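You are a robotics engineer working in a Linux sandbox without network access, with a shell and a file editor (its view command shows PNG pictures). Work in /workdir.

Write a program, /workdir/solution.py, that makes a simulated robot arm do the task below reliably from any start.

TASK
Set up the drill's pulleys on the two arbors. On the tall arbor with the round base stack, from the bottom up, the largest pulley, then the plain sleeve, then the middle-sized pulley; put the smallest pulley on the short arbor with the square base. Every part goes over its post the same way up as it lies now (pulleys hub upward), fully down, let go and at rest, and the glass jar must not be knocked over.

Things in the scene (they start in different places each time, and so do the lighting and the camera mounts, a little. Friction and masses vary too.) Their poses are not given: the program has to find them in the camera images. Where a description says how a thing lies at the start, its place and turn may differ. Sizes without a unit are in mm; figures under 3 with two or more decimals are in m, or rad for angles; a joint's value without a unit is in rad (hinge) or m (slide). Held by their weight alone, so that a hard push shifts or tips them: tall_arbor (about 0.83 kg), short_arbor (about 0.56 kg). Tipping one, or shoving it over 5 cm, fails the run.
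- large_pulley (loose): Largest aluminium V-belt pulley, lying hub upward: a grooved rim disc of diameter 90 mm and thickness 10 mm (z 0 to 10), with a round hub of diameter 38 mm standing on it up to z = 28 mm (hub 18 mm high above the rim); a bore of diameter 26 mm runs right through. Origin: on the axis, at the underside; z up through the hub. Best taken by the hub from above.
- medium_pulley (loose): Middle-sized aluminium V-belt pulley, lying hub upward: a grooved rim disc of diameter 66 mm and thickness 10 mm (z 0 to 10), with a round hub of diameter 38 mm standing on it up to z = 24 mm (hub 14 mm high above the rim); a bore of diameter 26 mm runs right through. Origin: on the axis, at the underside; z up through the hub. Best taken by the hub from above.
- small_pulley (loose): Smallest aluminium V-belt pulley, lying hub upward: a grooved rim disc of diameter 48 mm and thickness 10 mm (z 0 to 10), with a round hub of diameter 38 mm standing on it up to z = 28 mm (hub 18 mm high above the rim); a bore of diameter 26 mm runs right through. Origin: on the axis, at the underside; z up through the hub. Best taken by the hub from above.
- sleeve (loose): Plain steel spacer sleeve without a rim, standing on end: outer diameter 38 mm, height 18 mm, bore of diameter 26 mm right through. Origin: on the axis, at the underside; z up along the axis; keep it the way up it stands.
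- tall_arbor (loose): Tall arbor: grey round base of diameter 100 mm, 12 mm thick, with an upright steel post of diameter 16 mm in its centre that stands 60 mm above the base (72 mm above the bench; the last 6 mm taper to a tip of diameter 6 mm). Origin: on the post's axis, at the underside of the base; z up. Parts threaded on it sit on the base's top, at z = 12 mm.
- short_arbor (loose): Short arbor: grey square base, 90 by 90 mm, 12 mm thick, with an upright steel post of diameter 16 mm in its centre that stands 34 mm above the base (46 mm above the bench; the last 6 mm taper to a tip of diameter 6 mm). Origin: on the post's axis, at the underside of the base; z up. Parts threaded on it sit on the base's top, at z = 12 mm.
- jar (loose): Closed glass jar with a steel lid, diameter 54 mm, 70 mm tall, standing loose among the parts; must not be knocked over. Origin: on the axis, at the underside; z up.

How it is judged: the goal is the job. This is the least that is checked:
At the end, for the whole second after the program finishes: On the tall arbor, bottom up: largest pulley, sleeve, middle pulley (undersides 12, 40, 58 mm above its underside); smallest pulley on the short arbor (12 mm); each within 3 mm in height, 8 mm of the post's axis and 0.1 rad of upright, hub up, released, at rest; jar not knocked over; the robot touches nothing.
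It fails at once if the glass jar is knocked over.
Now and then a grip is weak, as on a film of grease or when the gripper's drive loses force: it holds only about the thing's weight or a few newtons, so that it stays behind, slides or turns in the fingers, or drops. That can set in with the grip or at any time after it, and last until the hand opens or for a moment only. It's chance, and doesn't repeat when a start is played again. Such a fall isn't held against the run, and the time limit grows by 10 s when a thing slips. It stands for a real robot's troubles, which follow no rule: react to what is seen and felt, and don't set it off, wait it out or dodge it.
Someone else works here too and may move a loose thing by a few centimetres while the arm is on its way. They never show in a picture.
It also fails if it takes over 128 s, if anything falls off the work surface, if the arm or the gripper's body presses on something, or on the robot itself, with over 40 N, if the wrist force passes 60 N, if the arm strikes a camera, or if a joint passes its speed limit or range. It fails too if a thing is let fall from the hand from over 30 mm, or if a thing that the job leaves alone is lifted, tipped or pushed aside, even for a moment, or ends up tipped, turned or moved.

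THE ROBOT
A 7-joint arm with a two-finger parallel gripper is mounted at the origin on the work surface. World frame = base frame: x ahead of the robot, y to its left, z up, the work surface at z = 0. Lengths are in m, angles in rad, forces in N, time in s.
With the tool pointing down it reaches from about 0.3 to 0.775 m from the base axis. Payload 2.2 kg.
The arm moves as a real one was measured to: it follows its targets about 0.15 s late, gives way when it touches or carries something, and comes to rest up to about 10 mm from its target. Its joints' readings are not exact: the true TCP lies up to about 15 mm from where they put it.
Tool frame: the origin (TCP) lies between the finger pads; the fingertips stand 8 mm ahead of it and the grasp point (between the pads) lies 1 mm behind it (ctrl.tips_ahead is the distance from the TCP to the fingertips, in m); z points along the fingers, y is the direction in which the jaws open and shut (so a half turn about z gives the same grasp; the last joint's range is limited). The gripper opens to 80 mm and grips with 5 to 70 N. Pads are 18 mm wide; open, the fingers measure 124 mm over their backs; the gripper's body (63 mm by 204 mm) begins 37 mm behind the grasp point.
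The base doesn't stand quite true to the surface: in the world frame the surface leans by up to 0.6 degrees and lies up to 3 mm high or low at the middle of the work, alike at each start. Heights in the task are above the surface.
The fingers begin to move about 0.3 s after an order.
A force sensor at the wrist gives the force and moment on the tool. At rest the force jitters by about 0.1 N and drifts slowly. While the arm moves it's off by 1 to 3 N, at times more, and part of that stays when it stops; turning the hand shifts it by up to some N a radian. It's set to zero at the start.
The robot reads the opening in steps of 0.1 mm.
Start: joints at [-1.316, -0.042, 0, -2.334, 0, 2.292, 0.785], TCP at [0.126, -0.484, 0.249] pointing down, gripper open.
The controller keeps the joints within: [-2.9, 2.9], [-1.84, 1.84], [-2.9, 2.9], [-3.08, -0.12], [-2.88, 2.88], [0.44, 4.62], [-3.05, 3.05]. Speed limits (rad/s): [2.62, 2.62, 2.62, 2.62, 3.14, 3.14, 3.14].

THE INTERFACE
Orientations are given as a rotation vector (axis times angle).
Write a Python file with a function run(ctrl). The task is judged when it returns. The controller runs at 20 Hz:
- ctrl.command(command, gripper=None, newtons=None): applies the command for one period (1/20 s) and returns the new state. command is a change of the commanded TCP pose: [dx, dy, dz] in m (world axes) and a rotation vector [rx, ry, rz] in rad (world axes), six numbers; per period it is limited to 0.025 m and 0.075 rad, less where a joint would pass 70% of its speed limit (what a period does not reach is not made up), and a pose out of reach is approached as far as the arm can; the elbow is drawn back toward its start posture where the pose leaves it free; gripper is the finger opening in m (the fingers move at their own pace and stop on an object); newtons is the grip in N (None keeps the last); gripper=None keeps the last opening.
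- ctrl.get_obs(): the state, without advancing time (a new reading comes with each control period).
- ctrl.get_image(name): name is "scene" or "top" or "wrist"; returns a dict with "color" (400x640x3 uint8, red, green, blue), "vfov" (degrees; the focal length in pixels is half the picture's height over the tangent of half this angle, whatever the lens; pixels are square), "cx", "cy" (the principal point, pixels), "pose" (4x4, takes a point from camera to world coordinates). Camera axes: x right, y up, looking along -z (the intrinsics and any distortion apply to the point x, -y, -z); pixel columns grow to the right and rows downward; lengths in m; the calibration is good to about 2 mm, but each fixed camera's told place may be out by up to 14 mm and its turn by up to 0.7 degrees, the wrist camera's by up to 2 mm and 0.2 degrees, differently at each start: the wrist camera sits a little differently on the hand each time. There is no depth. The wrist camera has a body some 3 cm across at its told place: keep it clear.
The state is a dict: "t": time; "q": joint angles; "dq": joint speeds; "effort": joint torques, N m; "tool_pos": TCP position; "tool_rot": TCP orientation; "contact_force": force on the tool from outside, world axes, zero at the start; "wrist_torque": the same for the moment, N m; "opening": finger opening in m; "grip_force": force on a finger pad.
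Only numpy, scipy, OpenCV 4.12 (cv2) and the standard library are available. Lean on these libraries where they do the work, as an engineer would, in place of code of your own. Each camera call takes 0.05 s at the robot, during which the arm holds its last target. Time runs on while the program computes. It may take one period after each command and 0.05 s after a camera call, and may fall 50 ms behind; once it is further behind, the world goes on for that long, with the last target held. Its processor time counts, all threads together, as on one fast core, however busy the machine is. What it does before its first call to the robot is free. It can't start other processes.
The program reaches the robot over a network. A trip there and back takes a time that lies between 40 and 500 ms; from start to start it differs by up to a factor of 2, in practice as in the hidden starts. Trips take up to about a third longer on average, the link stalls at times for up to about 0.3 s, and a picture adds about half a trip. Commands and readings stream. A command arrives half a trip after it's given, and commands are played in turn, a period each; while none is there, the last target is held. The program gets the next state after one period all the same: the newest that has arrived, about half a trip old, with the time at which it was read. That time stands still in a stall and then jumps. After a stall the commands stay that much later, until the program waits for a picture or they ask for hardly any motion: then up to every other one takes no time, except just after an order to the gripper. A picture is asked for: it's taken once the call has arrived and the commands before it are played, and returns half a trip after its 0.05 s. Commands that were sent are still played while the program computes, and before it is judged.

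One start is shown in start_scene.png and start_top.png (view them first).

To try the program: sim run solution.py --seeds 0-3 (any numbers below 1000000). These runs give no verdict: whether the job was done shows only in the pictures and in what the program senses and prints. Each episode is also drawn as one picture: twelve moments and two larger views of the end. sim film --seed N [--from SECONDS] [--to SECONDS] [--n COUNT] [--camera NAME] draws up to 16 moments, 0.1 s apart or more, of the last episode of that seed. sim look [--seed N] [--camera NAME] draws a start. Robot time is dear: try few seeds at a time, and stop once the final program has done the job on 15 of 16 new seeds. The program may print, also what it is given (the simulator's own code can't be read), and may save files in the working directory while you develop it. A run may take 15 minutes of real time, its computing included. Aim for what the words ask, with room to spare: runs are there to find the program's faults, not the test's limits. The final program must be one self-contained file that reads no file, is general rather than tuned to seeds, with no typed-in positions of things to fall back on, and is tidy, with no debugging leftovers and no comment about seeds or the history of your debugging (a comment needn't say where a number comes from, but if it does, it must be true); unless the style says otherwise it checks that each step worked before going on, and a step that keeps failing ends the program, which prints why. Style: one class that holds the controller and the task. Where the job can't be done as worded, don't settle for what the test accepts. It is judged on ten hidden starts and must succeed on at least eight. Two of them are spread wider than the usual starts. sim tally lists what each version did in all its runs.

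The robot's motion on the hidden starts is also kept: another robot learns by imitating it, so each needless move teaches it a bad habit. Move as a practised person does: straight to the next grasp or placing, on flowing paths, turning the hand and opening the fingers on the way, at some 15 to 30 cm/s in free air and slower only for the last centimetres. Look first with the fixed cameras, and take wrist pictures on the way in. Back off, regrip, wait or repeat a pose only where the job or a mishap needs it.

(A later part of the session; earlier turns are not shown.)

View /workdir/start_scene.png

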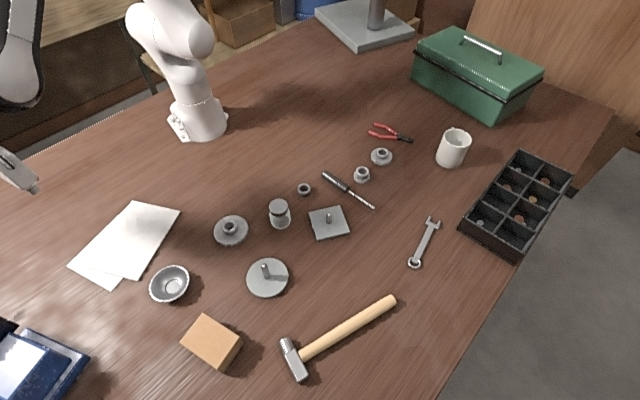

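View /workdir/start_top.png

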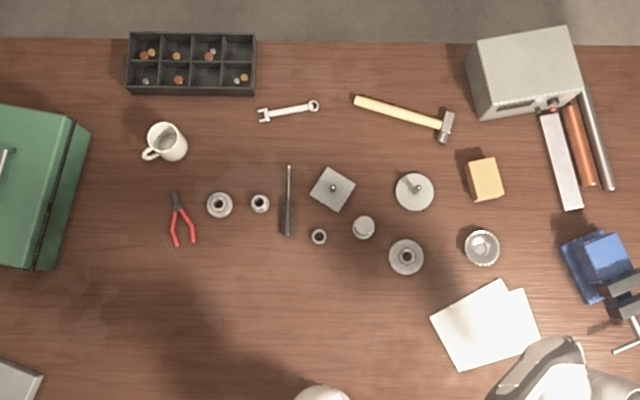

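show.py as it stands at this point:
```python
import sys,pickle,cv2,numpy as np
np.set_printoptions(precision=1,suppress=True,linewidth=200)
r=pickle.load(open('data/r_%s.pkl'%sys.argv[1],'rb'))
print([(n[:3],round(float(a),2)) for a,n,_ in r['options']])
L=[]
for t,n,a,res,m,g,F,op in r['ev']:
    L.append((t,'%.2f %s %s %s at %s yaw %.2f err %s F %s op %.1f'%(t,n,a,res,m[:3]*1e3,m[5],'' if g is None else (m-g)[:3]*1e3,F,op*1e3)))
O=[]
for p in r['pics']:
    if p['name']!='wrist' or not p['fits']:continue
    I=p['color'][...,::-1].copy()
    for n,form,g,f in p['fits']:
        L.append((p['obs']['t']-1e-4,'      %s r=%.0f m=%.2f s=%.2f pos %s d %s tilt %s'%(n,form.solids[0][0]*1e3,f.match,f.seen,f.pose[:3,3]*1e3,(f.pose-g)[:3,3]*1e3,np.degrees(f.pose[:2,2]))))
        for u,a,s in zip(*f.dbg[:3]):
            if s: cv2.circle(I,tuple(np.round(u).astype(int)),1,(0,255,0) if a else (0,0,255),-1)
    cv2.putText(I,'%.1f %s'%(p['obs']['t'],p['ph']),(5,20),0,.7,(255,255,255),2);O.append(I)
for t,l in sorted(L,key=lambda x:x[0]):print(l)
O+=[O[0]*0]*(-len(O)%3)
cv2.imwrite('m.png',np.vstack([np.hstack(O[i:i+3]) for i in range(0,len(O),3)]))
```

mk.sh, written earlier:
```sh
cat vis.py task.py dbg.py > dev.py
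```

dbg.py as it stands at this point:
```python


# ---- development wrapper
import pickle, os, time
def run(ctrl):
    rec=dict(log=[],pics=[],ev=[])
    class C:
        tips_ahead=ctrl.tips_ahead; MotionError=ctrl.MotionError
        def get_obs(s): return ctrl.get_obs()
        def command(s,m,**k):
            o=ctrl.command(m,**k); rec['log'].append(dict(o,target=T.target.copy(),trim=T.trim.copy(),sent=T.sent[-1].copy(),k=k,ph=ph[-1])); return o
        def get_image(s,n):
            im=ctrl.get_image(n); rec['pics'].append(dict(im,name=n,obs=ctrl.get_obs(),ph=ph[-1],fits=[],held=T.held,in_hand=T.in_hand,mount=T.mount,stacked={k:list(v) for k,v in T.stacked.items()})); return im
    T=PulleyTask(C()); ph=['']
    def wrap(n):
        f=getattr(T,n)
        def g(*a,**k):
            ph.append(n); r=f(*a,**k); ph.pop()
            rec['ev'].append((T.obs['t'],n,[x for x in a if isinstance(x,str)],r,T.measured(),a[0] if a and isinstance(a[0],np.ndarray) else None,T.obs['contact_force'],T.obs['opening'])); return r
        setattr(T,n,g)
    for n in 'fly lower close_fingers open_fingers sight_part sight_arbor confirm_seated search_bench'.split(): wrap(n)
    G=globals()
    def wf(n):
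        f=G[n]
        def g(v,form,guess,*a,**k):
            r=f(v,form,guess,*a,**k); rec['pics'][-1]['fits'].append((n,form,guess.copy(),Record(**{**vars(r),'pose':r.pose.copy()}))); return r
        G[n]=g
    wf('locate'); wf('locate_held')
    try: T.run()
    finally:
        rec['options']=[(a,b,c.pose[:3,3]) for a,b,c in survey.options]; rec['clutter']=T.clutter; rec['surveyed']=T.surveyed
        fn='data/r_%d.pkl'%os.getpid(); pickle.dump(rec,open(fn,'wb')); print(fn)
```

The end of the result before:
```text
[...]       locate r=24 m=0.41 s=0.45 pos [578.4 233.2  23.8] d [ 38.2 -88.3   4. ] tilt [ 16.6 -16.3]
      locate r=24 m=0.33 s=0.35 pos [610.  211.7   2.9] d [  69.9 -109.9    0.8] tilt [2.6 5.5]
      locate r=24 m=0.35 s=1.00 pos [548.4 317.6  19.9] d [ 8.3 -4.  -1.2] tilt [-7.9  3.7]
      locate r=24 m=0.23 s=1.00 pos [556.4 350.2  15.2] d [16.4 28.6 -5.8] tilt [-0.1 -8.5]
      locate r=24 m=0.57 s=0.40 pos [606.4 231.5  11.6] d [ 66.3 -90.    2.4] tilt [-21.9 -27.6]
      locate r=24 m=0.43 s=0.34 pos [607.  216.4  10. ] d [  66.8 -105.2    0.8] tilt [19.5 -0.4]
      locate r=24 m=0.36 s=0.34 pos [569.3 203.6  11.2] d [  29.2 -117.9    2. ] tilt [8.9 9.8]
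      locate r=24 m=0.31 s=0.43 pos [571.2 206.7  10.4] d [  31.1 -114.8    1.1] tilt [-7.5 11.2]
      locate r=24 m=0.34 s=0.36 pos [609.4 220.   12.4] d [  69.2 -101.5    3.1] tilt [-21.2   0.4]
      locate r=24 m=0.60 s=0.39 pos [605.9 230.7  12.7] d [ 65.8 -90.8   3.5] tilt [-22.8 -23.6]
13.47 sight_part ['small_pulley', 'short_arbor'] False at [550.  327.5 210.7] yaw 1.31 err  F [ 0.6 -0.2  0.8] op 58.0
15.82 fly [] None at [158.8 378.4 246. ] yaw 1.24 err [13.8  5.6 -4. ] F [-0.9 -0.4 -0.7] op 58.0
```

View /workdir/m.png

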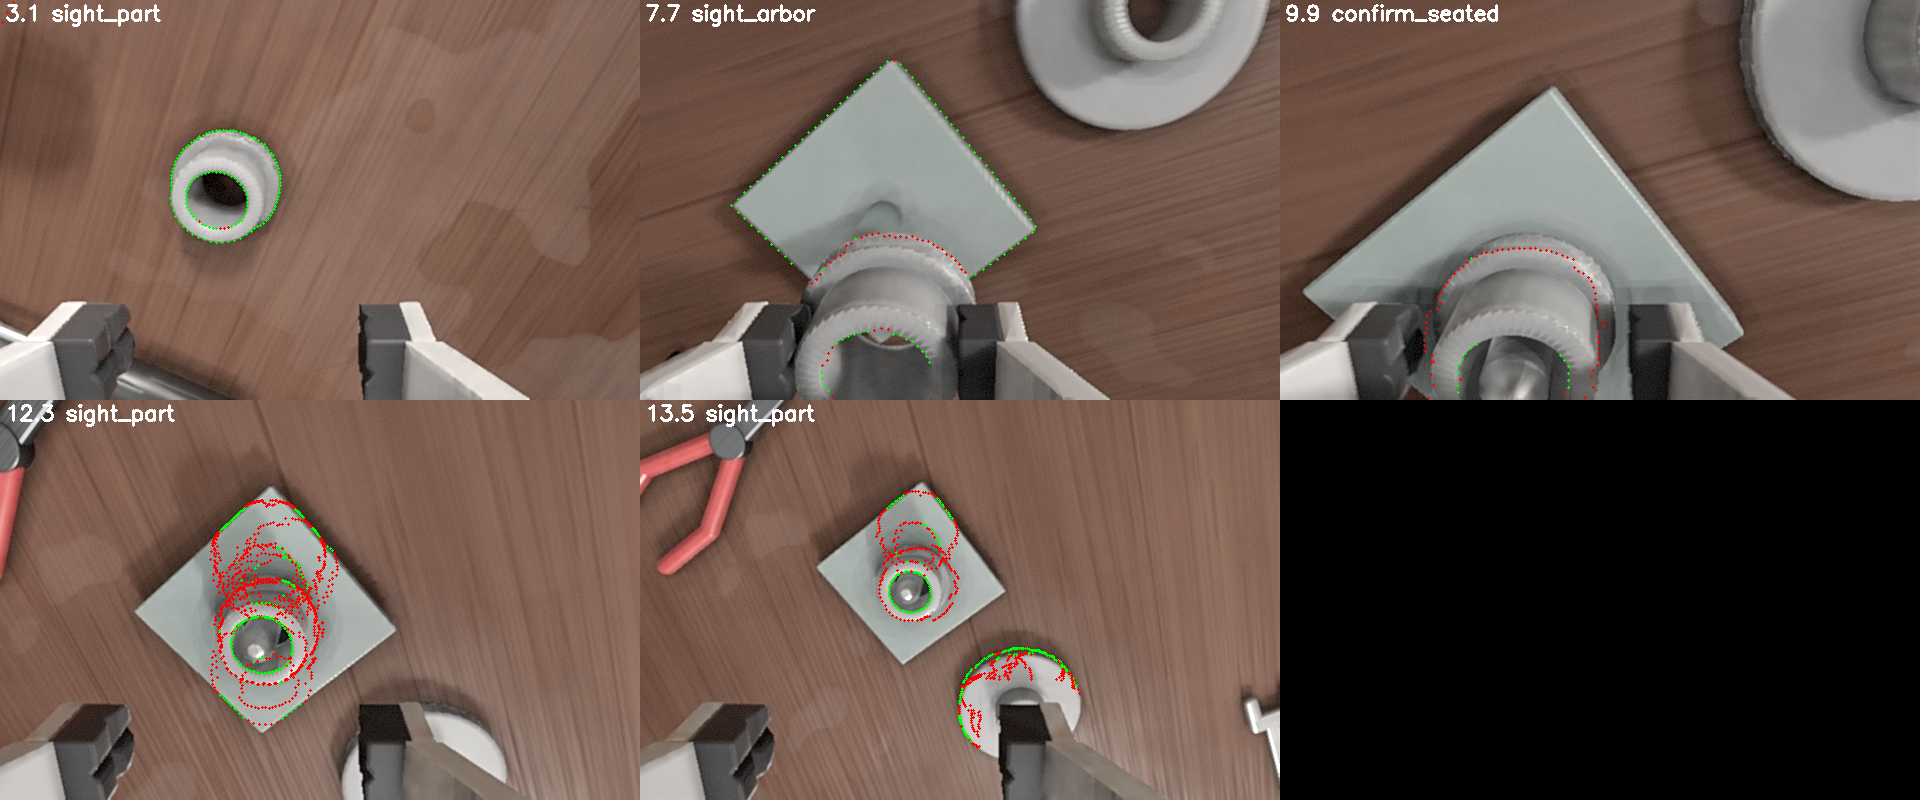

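```bash
cd /workdir; sed -i 's/^    G=globals()/    G=globals(); cs=T.confirm_seated; T.confirm_seated=lambda *a: cs(*a) or True/' dbg.py; sh mk.sh; sim run dev.py --seeds 35-36
```

```text
seed 35: ran (38.57 s, 0.53 s of it while the program computed)
  peaks (forces smoothed over 0.04 s; joint_speed as a share of its limit): {'wrist_N': 6.64, 'joint_speed': 0.55}; upsets: ['large_pulley was moved 22 mm at 3.2 s']
  printed:
    All four parts are seated.
    data/r_9264.pkl
seed 36: ran (42.48 s, 0.44 s of it while the program computed)
  peaks (forces smoothed over 0.04 s; joint_speed as a share of its limit): {'wrist_N': 7.6, 'joint_speed': 0.4}
  printed:
    small_pulley slipped out of the fingers.
    All four parts are seated.
    data/r_9265.pkl
seed 35 drawn, picture: /workdir/pics/film_9_35.png
seed 36 drawn, picture: /workdir/pics/film_9_36.png
2 run
```

```bash
cd /workdir; python3 show.py 9265; cp m.png m1.png; python3 show.py 9264
```

View /workdir/m.png

View /workdir/m1.png

View /workdir/pics/film_9_36.png

```text
[('lar', 1.17), ('lar', 0.5), ('med', 1.23), ('sma', 1.11), ('sma', 0.4), ('sle', 1.03), ('tal', 1.36), ('tal', 0.44), ('tal', 0.31), ('sho', 1.29), ('jar', 1.28)]
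3.07 fly [] None at [ 592.3 -287.5  111.6] yaw -1.81 err [-13.    5.3   3.5] F [ 1.3  1.  -1.2] op 58.0
      locate r=24 m=0.93 s=1.00 pos [ 610.2 -295.3    2.7] d [ 5.  -2.5  2.6] tilt [0.  2.1]
3.20 sight_part ['small_pulley', 'short_arbor'] True at [ 602.5 -286.8  108.9] yaw -1.82 err  F [ 0.   0.4 -0.7] op 58.0
4.55 lower [] True at [ 610.9 -296.3   26.6] yaw -1.84 err [ 0.6 -0.9  0.9] F [-0.2 -0.  -1. ] op 58.0
5.25 close_fingers [] True at [ 611.9 -296.2   24.9] yaw -1.85 err  F [-0.9  0.1  0.8] op 37.7
6.19 fly [] None at [ 621.9 -264.2   89. ] yaw -1.77 err [ 192.3 -494.7  -12.8] F [ 0.5 -1.9  0.4] op 0.9
7.10 fly [] None at [ 600.9 -260.9  120. ] yaw -1.78 err [-20.8  36.8   9.5] F [-1.8 -1.2 -0.3] op 33.6
      locate r=24 m=0.92 s=1.00 pos [ 620.4 -298.3    3.5] d [-1.4 -0.7  0.9] tilt [-0.1  2. ]
7.41 sight_part ['small_pulley', 'short_arbor'] True at [ 623.3 -300.2  108. ] yaw -1.94 err  F [ 0.4 -1.2 -0.3] op 57.6
8.81 lower [] True at [ 620.6 -299.    27. ] yaw -1.97 err [ 0.1 -0.7  0.6] F [-0.1  0.3  0.2] op 58.0
9.51 close_fingers [] True at [ 621.9 -299.1   25.8] yaw -1.98 err  F [-0.4  0.  -0.5] op 37.8
12.50 fly [] None at [433.4 225.6 102. ] yaw -0.36 err [ 4.1 -5.  -0. ] F [ 0.   0.3 -1.5] op 37.8
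      locate_held r=24 m=0.33 s=0.49 pos [437.7 221.1  82.4] d [ 4.5 -4.7  4.7] tilt [-8.1  0.5]
      locate r=45 m=1.00 s=0.66 pos [434.8 234.2   5.4] d [5.7 3.6 1.8] tilt [0. 0.]
      locate r=50 m=0.05 s=0.06 pos [529.   98.8   3.8] d [-2.6 -0.2  0. ] tilt [0. 0.]
12.78 sight_arbor ['short_arbor'] True at [433.8 225.   99.8] yaw -0.35 err  F [-0.1  0.  -1.2] op 37.8
14.32 lower [] True at [436.4 234.6  38.8] yaw -0.32 err [ 1.4  0.4 -1. ] F [-3.4 -1.7  9.6] op 37.8
14.82 open_fingers [] None at [437.  234.6  37.4] yaw -0.31 err  F [ 0.3 -0.1  0. ] op 47.8
      locate_held r=24 m=0.22 s=0.63 pos [432.4 235.5  15.9] d [-3.8  0.9 -0.6] tilt [ 2.2 -2.3]
14.97 confirm_seated ['small_pulley', 'short_arbor'] False at [436.8 234.3  36.1] yaw -0.31 err  F [ 0.2  0.4 -0.4] op 57.3
16.42 fly [] None at [621.7 273.5 114.1] yaw -0.31 err [-6.4 -2.4 -0.6] F [ 0.5 -0.9  0.3] op 58.0
      locate r=45 m=0.90 s=1.00 pos [635.2 274.8   8.6] d [ 7.1 -1.1  5. ] tilt [-1.7 -0. ]
16.55 sight_part ['large_pulley', 'tall_arbor'] True at [631.3 276.6 110.1] yaw -0.31 err  F [ 1.   0.5 -1.3] op 58.0
17.85 lower [] True at [636.  275.4  35.4] yaw -0.32 err [0.8 0.6 0.8] F [ 0.8  0.3 -0.5] op 58.0
18.55 close_fingers [] True at [636.7 275.7  33.8] yaw -0.32 err  F [-0.6 -0.   0.6] op 37.8
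19.85 fly [] None at [538.7 111.  122.3] yaw -0.32 err [ 14.7   8.8 -10.5] F [-1.1 -0.2 -3.5] op 37.8
      locate_held r=45 m=0.65 s=0.56 pos [531.3 105.5  94. ] d [-2.1 -1.3 -1.4] tilt [-0.8  0.8]
      locate r=50 m=0.98 s=0.50 pos [537.3  98.3   4.7] d [ 0.1  0.5 -0.9] tilt [0. 0.]
      locate r=45 m=0.00 s=0.01 pos [452.8 255.2   5.4] d [18. 21.  0.] tilt [0. 0.]
19.99 sight_arbor ['tall_arbor'] True at [532.3 104.6 120.3] yaw -0.32 err  F [-0.7 -0.7 -3.9] op 37.8
22.59 lower [] True at [541.3  99.4  42.6] yaw -0.32 err [ 0.9  0.2 -0.8] F [0.1 0.3 0.8] op 37.8
23.24 open_fingers [] None at [542.   99.5  42.8] yaw -0.32 err  F [ 0.1  0.4 -0.1] op 48.6
      locate_held r=45 m=0.57 s=0.51 pos [542.5  95.1  18.2] d [ 4.2 -3.4  2.3] tilt [-6.5  4.7]
23.52 confirm_seated ['large_pulley', 'tall_arbor'] False at [542.1  99.6  42.8] yaw -0.32 err  F [ 0.3  0.1 -0. ] op 58.0
25.07 fly [] None at [673.   23.  110.2] yaw -0.26 err [-9.5  2.4  7.2] F [ 0.7 -0.5 -1.2] op 58.0
      locate r=19 m=0.90 s=1.00 pos [680.1  18.8   4.9] d [-2.4 -1.9  0.9] tilt [-0.1  1.4]
      locate r=50 m=0.05 s=0.04 pos [539.   95.6   4.8] d [ 1.7 -2.7  0.1] tilt [0. 0.]
25.22 sight_part ['sleeve', 'tall_arbor'] True at [684.1  20.  103.7] yaw -0.25 err  F [ 0.4  0.3 -0.3] op 58.0
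26.62 lower [] True at [680.7  18.8  19.7] yaw -0.24 err [0.6 0.  0.8] F [ 0.6 -0.   0.1] op 58.0
27.32 close_fingers [] True at [681.9  18.8  18.6] yaw -0.24 err  F [-0.1  0.3  0.1] op 37.9
28.52 fly [] None at [557.   97.3 116.5] yaw -0.22 err [18.1 -0.6 -3.9] F [-1.4  0.3 -1.2] op 37.9
      locate_held r=19 m=0.53 s=0.40 pos [545.4  99.2  98.9] d [-3.7 -0.  -1.1] tilt [ 4.4 -4.5]
      locate r=50 m=0.91 s=0.74 pos [537.2  97.7   3.7] d [-0.1 -0.6 -1. ] tilt [0. 0.]
      locate r=45 m=0.05 s=0.09 pos [479.4 239.5   5.3] d [44.7  5.3 -0.2] tilt [0. 0.]
28.65 sight_arbor ['tall_arbor'] True at [547.5  99.  111.4] yaw -0.22 err  F [-0.5  0.5 -1.3] op 37.9
30.25 lower [] True at [539.8  97.3  57.8] yaw -0.24 err [0.9 0.  0.4] F [-0.8  0.1  3.6] op 37.6
30.75 open_fingers [] None at [540.7  97.7  58.4] yaw -0.24 err  F [-0.   0.4 -0. ] op 47.6
      locate_held r=19 m=0.37 s=0.53 pos [537.   96.7  42.8] d [-1.2 -1.  -1.4] tilt [-1.9  0.4]
30.88 confirm_seated ['sleeve', 'tall_arbor'] False at [540.8  97.6  58.4] yaw -0.24 err  F [0.1 0.3 0.1] op 57.1
33.38 fly [] None at [ 357.3 -310.   117.5] yaw -0.05 err [ 3.6 10.3  6.2] F [-0.8 -0.8  0.6] op 58.0
      locate r=33 m=0.84 s=1.00 pos [ 350.5 -321.8    1.9] d [-3.2 -1.6 -2.7] tilt [-1.   0.6]
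33.52 sight_part ['medium_pulley', 'tall_arbor'] True at [ 354.8 -318.3  115.5] yaw -0.04 err  F [ 0.2 -0.5 -0.2] op 58.0
34.87 lower [] True at [ 351.  -322.5   24.2] yaw 0.06 err [ 0.5 -0.7  0.5] F [0.7 0.5 0.4] op 58.0
35.62 close_fingers [] True at [ 353.4 -323.1   19.5] yaw 0.05 err  F [0.1 0.7 1.5] op 37.9
38.26 fly [] None at [526.4  76.1 120.1] yaw 0.08 err [-10.7 -21.6  -3.2] F [ 0.6  1.6 -1.4] op 37.9
      locate_held r=33 m=0.53 s=0.41 pos [531.9  93.3 100.8] d [-0.8 -0.8  1.3] tilt [-3.5 -0.7]
      locate r=50 m=0.90 s=0.65 pos [537.8  97.8   3.8] d [0.6 0.2 0.1] tilt [0. 0.]
      locate r=45 m=0.50 s=0.10 pos [438.6 237.7   5.6] d [3.8 3.5 0.2] tilt [0. 0.]
38.48 sight_arbor ['tall_arbor'] True at [537.7  96.5 115.9] yaw 0.07 err  F [ 0.3  1.3 -2.1] op 37.9
39.78 lower [] True at [540.4  97.5  81.7] yaw 0.06 err [-0.3 -0.5  2.3] F [-1.7  0.7  5. ] op 37.9
40.28 open_fingers [] None at [541.5  96.3  81.5] yaw 0.06 err  F [-0.   0.1  0.9] op 48.0
      locate_held r=33 m=0.40 s=0.43 pos [537.4 101.6  65.1] d [0.  4.4 0.9] tilt [-1.7 -3.4]
40.42 confirm_seated ['medium_pulley', 'tall_arbor'] False at [541.6  95.3  81.3] yaw 0.06 err  F [ 0.3 -0.1  0.9] op 57.3
[('lar', 1.07), ('lar', 0.6), ('med', 1.35), ('sma', 1.04), ('sma', 0.41), ('sle', 1.08), ('tal', 1.17), ('tal', 0.37), ('tal', 0.34), ('sho', 1.22), ('sho', -0.04), ('sho', 0.15), ('jar', 1.21), ('jar', 0.3)]
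4.17 fly [] None at [383.7 252.  120.9] yaw -0.28 err [ -9.4 -15.5   8.9] F [-0.8  1.2  0.3] op 58.0
      locate r=45 m=0.90 s=1.00 pos [403.6 241.2   4.3] d [ 10.6 -26.3   3.3] tilt [-1.5 -0.2]
4.33 sight_part ['large_pulley', 'tall_arbor'] True at [389.  266.  113.5] yaw -0.27 err  F [-0.5  1.1 -0.8] op 58.0
4.93 fly [] None at [397.2 243.6  94.5] yaw -0.29 err [-6.4  2.4 14.2] F [0.5 0.5 1. ] op 58.0
      locate r=45 m=0.90 s=1.00 pos [403.  241.3   3.9] d [-0.6  0.  -0.4] tilt [-1.5 -0.5]
5.10 sight_part ['large_pulley'] True at [399.4 235.5  82.3] yaw -0.29 err  F [ 1.  -1.3 -0.4] op 58.0
6.20 lower [] True at [404.3 242.1  30.2] yaw -0.25 err [1.3 0.8 0.3] F [ 0.   0.2 -0.8] op 58.0
6.90 close_fingers [] True at [405.4 242.8  26.4] yaw -0.27 err  F [-1.5 -1.   5.5] op 37.7
8.40 fly [] None at [521.2  22.3 126.6] yaw -0.28 err [-3.3  8.1 -2.3] F [-0.5 -1.3 -2.9] op 37.7
      locate_held r=45 m=0.67 s=0.51 pos [522.6  16.9 100.7] d [-1.5 -0.9 -0.7] tilt [-3.1 -0.6]
      locate r=50 m=0.98 s=0.43 pos [530.1  30.8   5.1] d [-6.9 19.9  0.6] tilt [0. 0.]
8.57 sight_arbor ['tall_arbor'] True at [527.9  16.4 122.1] yaw -0.27 err  F [ 0.5  0.3 -2.7] op 37.7
9.18 fly [] None at [526.3  31.3 119.3] yaw -0.25 err [ 7.  -3.7  4.1] F [-0.3  0.  -1.7] op 37.7
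      locate_held r=45 m=0.69 s=0.51 pos [522.1  35.1  94.3] d [ 0.   0.  -0.2] tilt [-2.5 -0.8]
      locate r=50 m=1.00 s=0.49 pos [530.5  31.    4.8] d [ 0.3  0.2 -0.2] tilt [0. 0.]
9.34 sight_arbor ['tall_arbor'] True at [524.3  38.3 116.8] yaw -0.25 err  F [ 0.2  0.4 -2.4] op 37.7
11.38 lower [] True at [535.5  31.6  38.7] yaw -0.27 err [ 1.4  0.4 -1.5] F [-1.7  0.8  4.5] op 37.7
11.89 open_fingers [] None at [536.5  31.6  38.4] yaw -0.27 err  F [0.  0.1 0.1] op 46.1
      locate_held r=45 m=0.75 s=0.47 pos [536.5  27.7  17.6] d [ 4.8 -3.7  2.3] tilt [-4.1  3.9]
12.06 confirm_seated ['large_pulley', 'tall_arbor'] True at [536.5  31.5  38.1] yaw -0.27 err  F [ 0.  -0.1  0.5] op 57.4
13.61 fly [] None at [550.3 198.9 115.7] yaw -0.58 err [-0.6 -6.6  3.9] F [0.4 2.7 0.1] op 58.0
      locate r=24 m=0.95 s=1.00 pos [552.1 206.2   5.3] d [1.1 0.7 1.5] tilt [-1.9  0.9]
      locate r=50 m=0.92 s=0.31 pos [532.2  33.2   4.8] d [ 1.7  2.3 -0. ] tilt [0. 0.]
13.77 sight_part ['small_pulley', 'short_arbor'] True at [554.1 207.3 109.7] yaw -0.62 err  F [-0.   0.7 -0.2] op 58.0
15.12 lower [] True at [552.8 206.5  28.8] yaw -0.64 err [0.8 0.3 0.5] F [-0.   0.3 -0.3] op 58.0
15.82 close_fingers [] True at [553.6 206.7  26.8] yaw -0.64 err  F [-0.1  0.1 -0.4] op 37.6
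17.82 fly [] None at [ 646.7 -141.7  100.7] yaw -0.67 err [-2.4  6.7 -1.7] F [-0.1 -1.5 -1.1] op 37.6
      locate_held r=24 m=0.40 s=0.43 pos [ 649.9 -145.3   80.4] d [0.7 2.1 2.5] tilt [-6.6 -4.4]
      locate r=45 m=0.98 s=0.62 pos [ 644.8 -148.8    5.1] d [-3.7 -0.9  0.2] tilt [0. 0.]
      locate r=27 m=0.94 s=0.32 pos [ 503.3 -212.7    5.7] d [-0.1 -1.7  1.8] tilt [0. 0.]
17.98 sight_arbor ['short_arbor'] True at [ 651.3 -148.8   98.4] yaw -0.67 err  F [ 0.2 -0.2 -1.4] op 37.6
19.54 lower [] True at [ 646.6 -149.3   37.4] yaw -0.57 err [ 1.  -0.  -1.2] F [-2.   0.1  5.8] op 37.6
20.04 open_fingers [] None at [ 647.4 -149.3   36.6] yaw -0.57 err  F [-0.1  0.2 -0.2] op 46.1
      locate_held r=24 m=0.19 s=0.65 pos [ 640.6 -146.    10. ] d [-5.1  2.7 -5.9] tilt [1.2 0.4]
20.21 confirm_seated ['small_pulley', 'short_arbor'] False at [ 647.3 -149.1   35.2] yaw -0.57 err  F [-0.  -0.3  0.1] op 57.4
22.36 fly [] None at [ 539.4 -314.6  127.5] yaw 0.91 err [12.7 -0.4 24.5] F [ 1.  -0.5  0.3] op 58.0
      locate r=19 m=0.83 s=1.00 pos [ 522.3 -316.5    2. ] d [-4.4 -2.3 -1.9] tilt [-0.1 -0. ]
      locate r=27 m=0.82 s=0.47 pos [ 501.4 -216.2    5. ] d [-1.4 -4.7  1.2] tilt [0. 0.]
22.52 sight_part ['sleeve', 'tall_arbor'] True at [ 536.8 -317.8  127. ] yaw 0.97 err  F [-0.3 -0.2 -0.3] op 58.0
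24.12 lower [] True at [ 522.7 -317.4   16.4] yaw 1.02 err [ 0.4 -0.9  0.4] F [-0.5  0.1 -0.1] op 58.0
24.82 close_fingers [] True at [ 523.4 -318.4   14.4] yaw 1.02 err  F [-0.2  0.3  0.8] op 37.8
27.17 fly [] None at [533.4  18.6 115.2] yaw 0.90 err [  3.7 -11.5  -4. ] F [-0.9  2.4 -0.9] op 37.8
      locate_held r=19 m=0.64 s=0.53 pos [535.3  26.6 100.3] d [ 1.7 -0.2 -2.5] tilt [0.5 1.8]
      locate r=50 m=0.91 s=0.83 pos [532.2  29.2   3.1] d [ 1.8 -1.8 -1.8] tilt [0. 0.]
27.32 sight_arbor ['tall_arbor'] True at [532.9  28.9 115.1] yaw 0.89 err  F [-0.1  1.3 -0.6] op 37.8
28.93 lower [] True at [530.8  28.3  56.1] yaw 0.86 err [ 1.1 -0.3 -1.8] F [-0.9 -0.1  4.1] op 37.8
29.43 open_fingers [] None at [530.7  28.1  54.8] yaw 0.87 err  F [ 0.3  0.4 -0.2] op 46.2
      locate_held r=19 m=0.45 s=0.60 pos [534.4  29.2  42.6] d [1.  0.4 1.3] tilt [-0.2  2. ]
29.60 confirm_seated ['sleeve', 'tall_arbor'] False at [530.3  27.9  52.9] yaw 0.87 err  F [ 0.2  0.3 -0.2] op 57.4
30.95 fly [] None at [465.9 -78.3 106.2] yaw 1.02 err [15.8  6.6 -5.3] F [-0.9 -1.   0.3] op 58.0
      locate r=33 m=0.89 s=1.00 pos [453.  -82.2   3.1] d [ 3.   2.6 -1.6] tilt [-1.4  0. ]
      locate r=27 m=0.90 s=0.21 pos [ 506.1 -210.6    5.4] d [4.8 5.7 0.4] tilt [0. 0.]
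      locate r=50 m=0.00 s=0.00 pos [538.2  23.2   3.1] d [ 6. -6.  0.] tilt [0. 0.]
31.12 sight_part ['medium_pulley', 'tall_arbor'] True at [457.4 -86.1 102.5] yaw 1.05 err  F [-0.5 -0.5 -0.8] op 58.0
32.62 lower [] True at [453.7 -82.   24.9] yaw 1.01 err [0.6 0.2 0.1] F [-0.2  0.1 -0.5] op 58.0
33.32 close_fingers [] True at [454.5 -81.9  22.8] yaw 1.01 err  F [-0.3  0.2 -0.2] op 37.7
34.47 fly [] None at [525.6  23.8 129.8] yaw 0.88 err [-5.3 -3.9  5. ] F [ 0.5  1.5 -0.4] op 37.7
      locate_held r=33 m=0.68 s=0.56 pos [530.8  27.8 103.3] d [ 1.5 -0.8 -2.5] tilt [-3.  -0.7]
      locate r=50 m=1.00 s=0.58 pos [532.4  29.9   3.9] d [0.1 0.7 0.8] tilt [0. 0.]
34.62 sight_arbor ['tall_arbor'] True at [532.   30.9 120.5] yaw 0.86 err  F [ 1.   0.5 -2.7] op 37.7
35.83 lower [] True at [532.1  31.2  82.9] yaw 0.86 err [ 0.4 -0.3 -1.3] F [-0.6 -0.3  1.8] op 37.7
36.33 open_fingers [] None at [533.2  31.5  82.5] yaw 0.86 err  F [ 0.1  0.3 -0.2] op 46.1
      locate_held r=33 m=0.56 s=0.55 pos [533.7  29.8  60.3] d [ 1.1  0.2 -0.3] tilt [-0.5 -0.4]
36.49 confirm_seated ['medium_pulley', 'tall_arbor'] False at [533.2  31.5  82.1] yaw 0.86 err  F [ 0.3  0.3 -0.2] op 57.4
```

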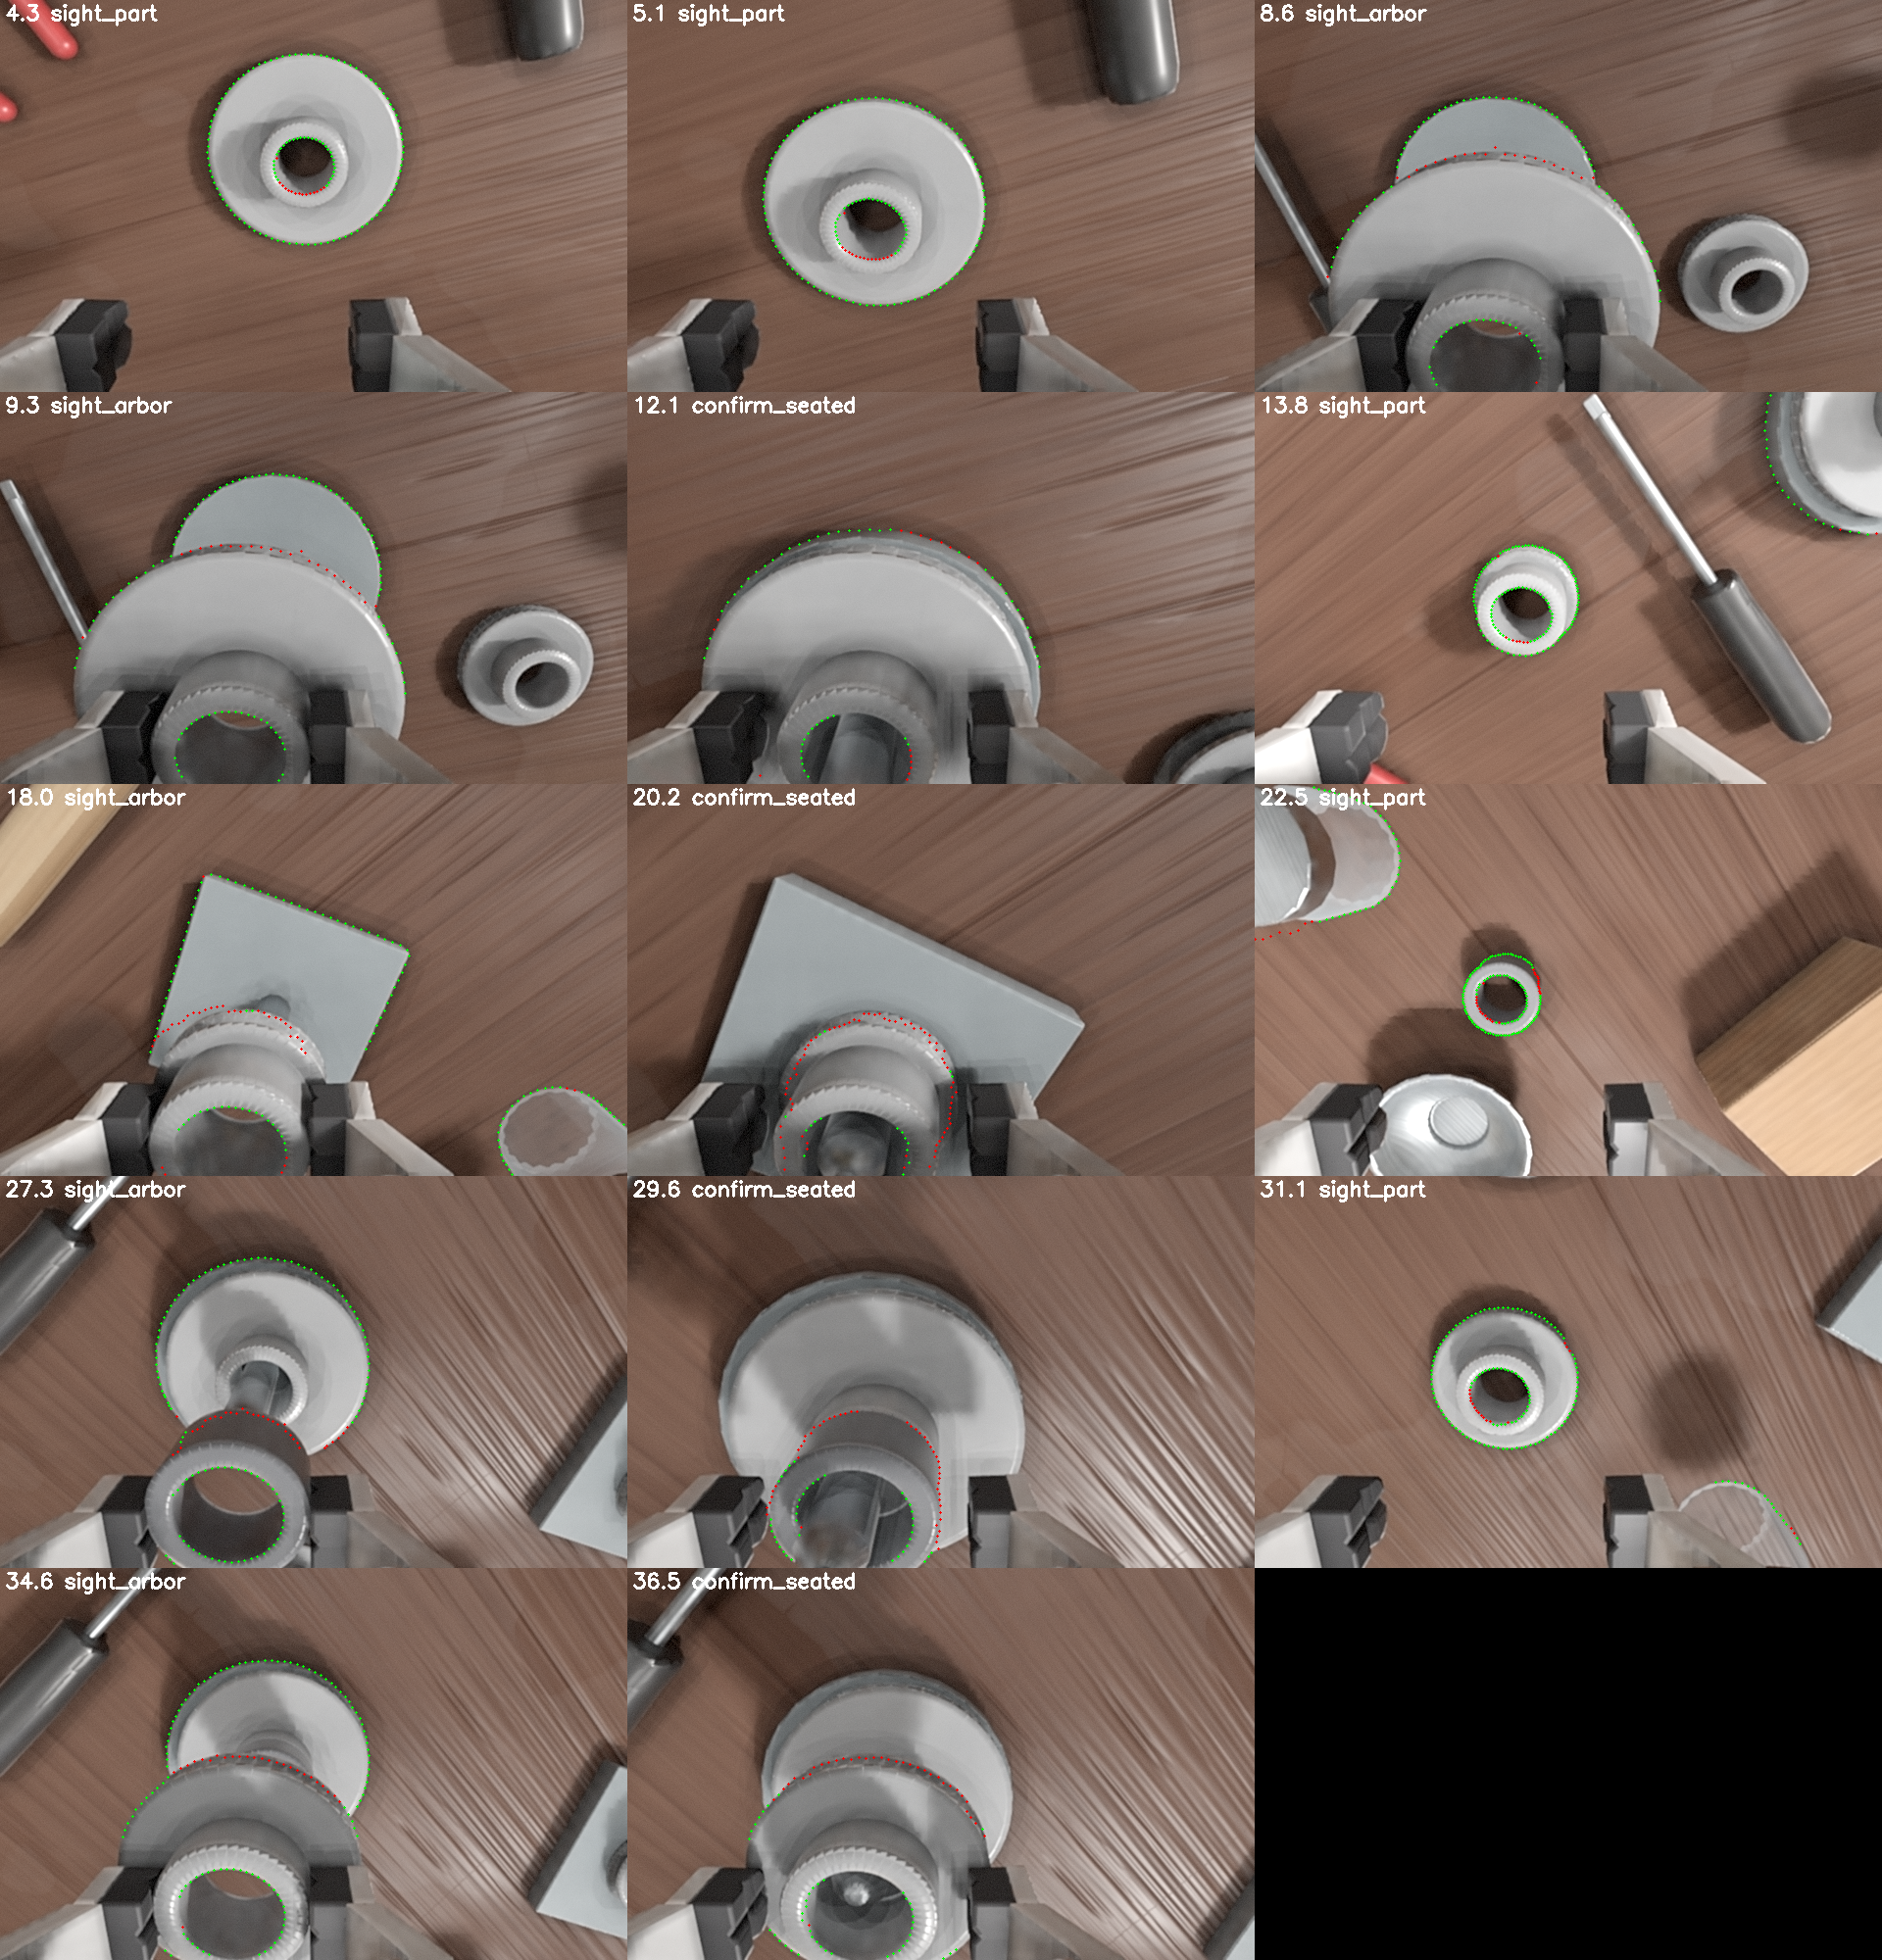

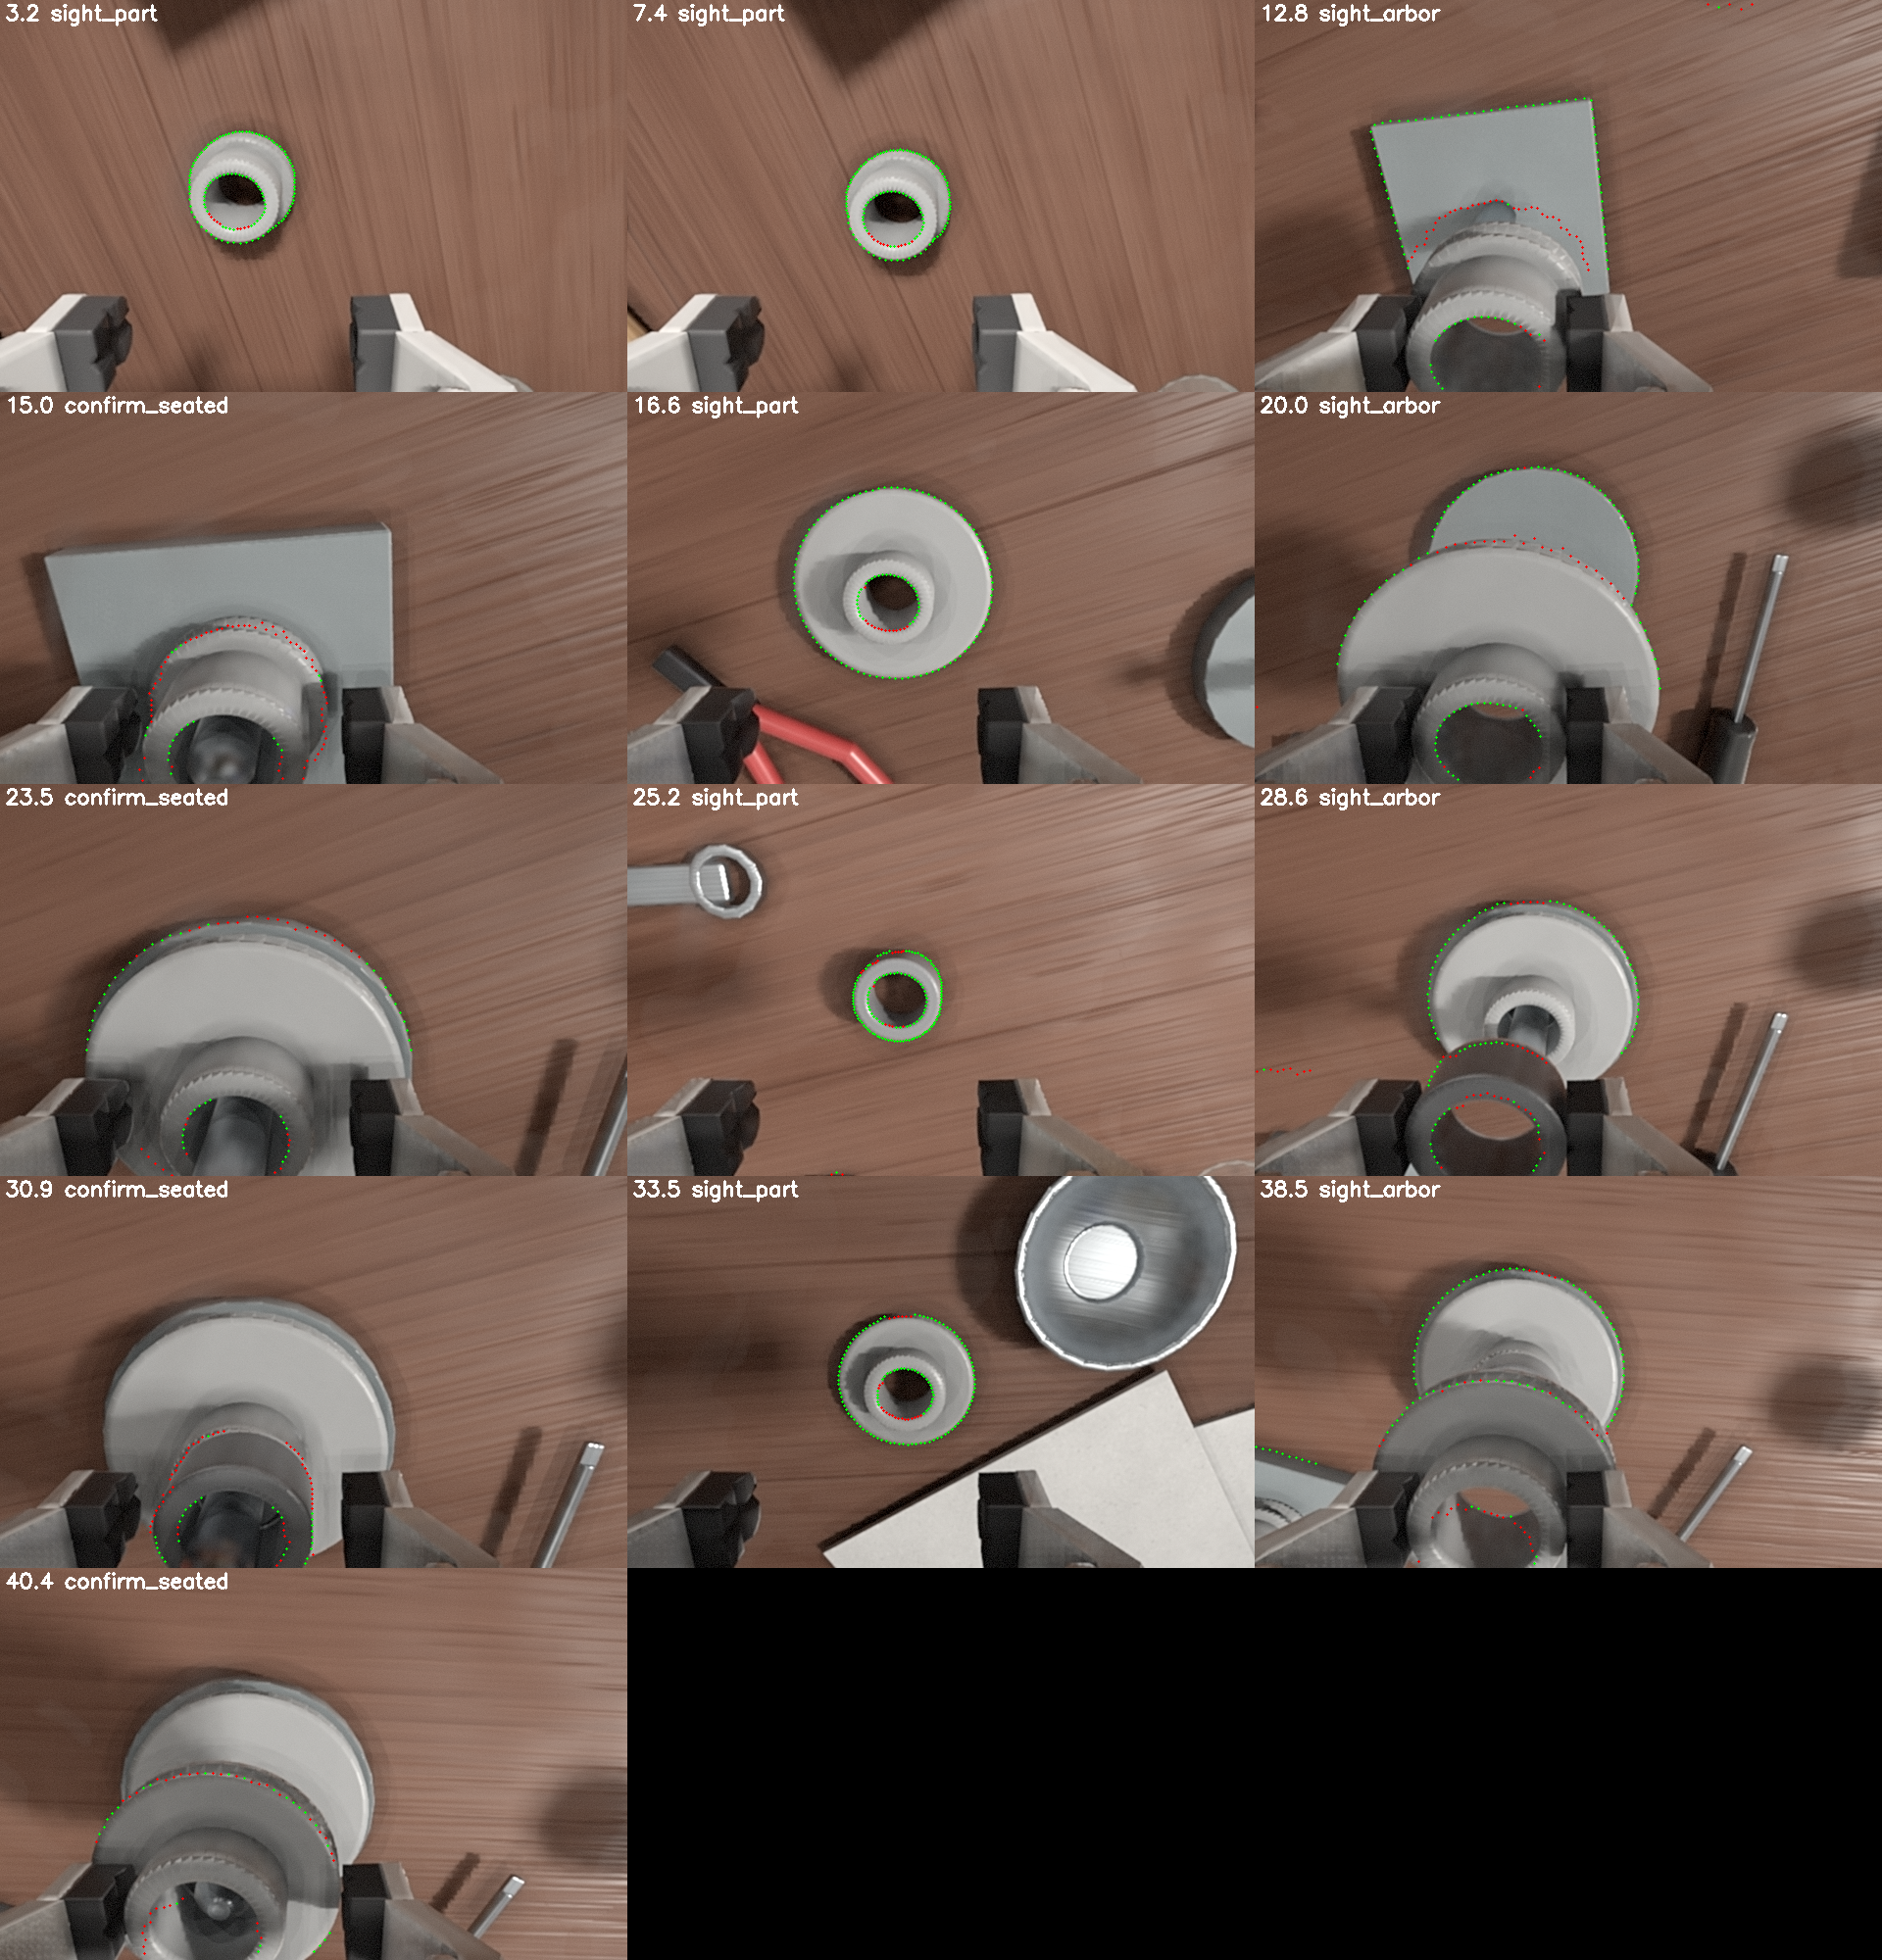

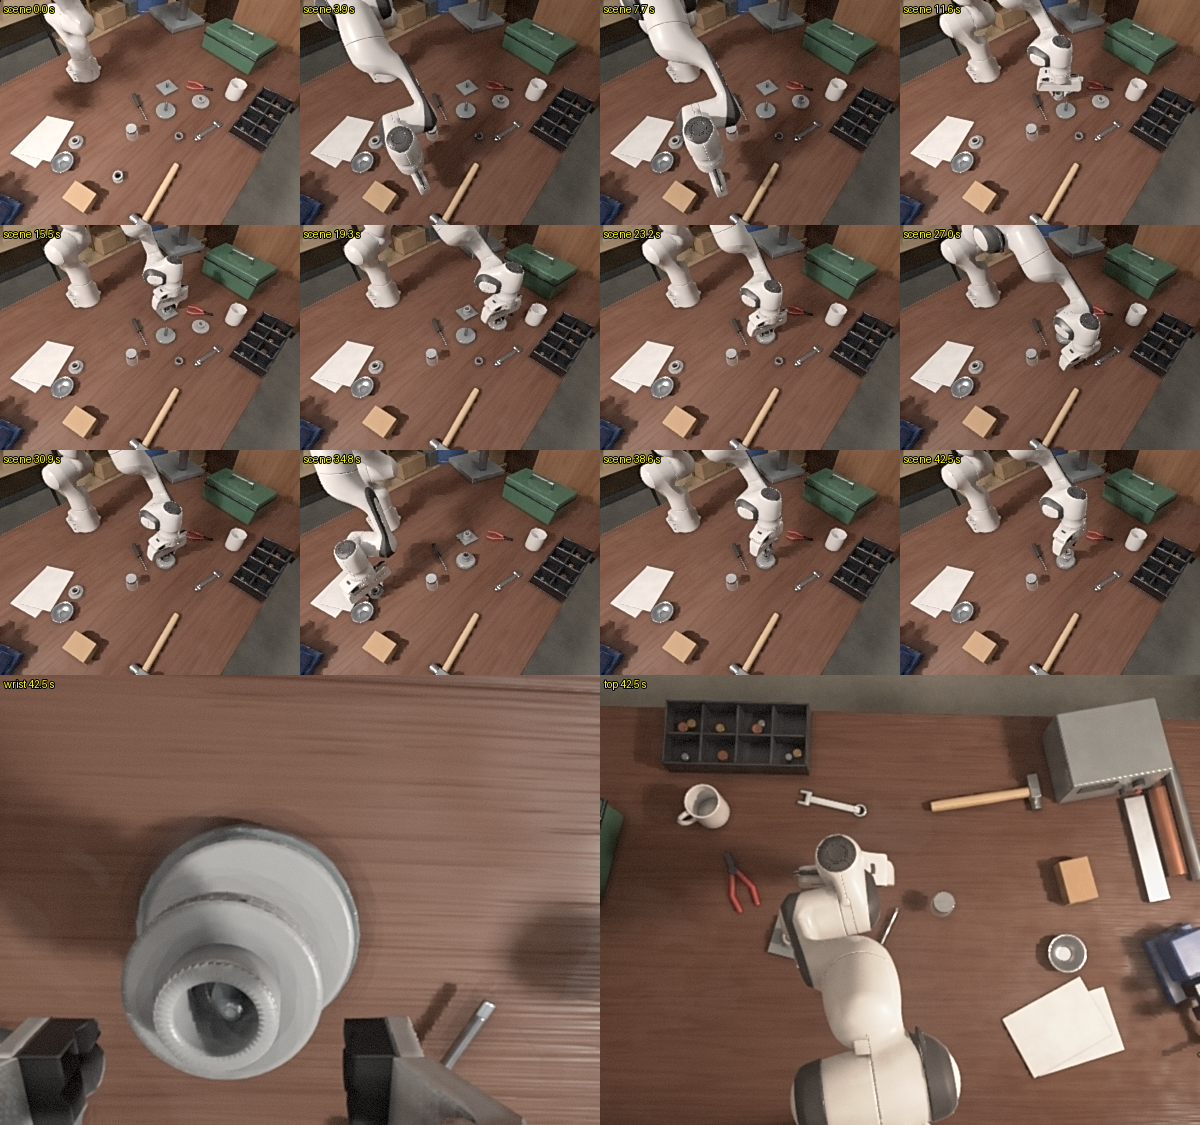

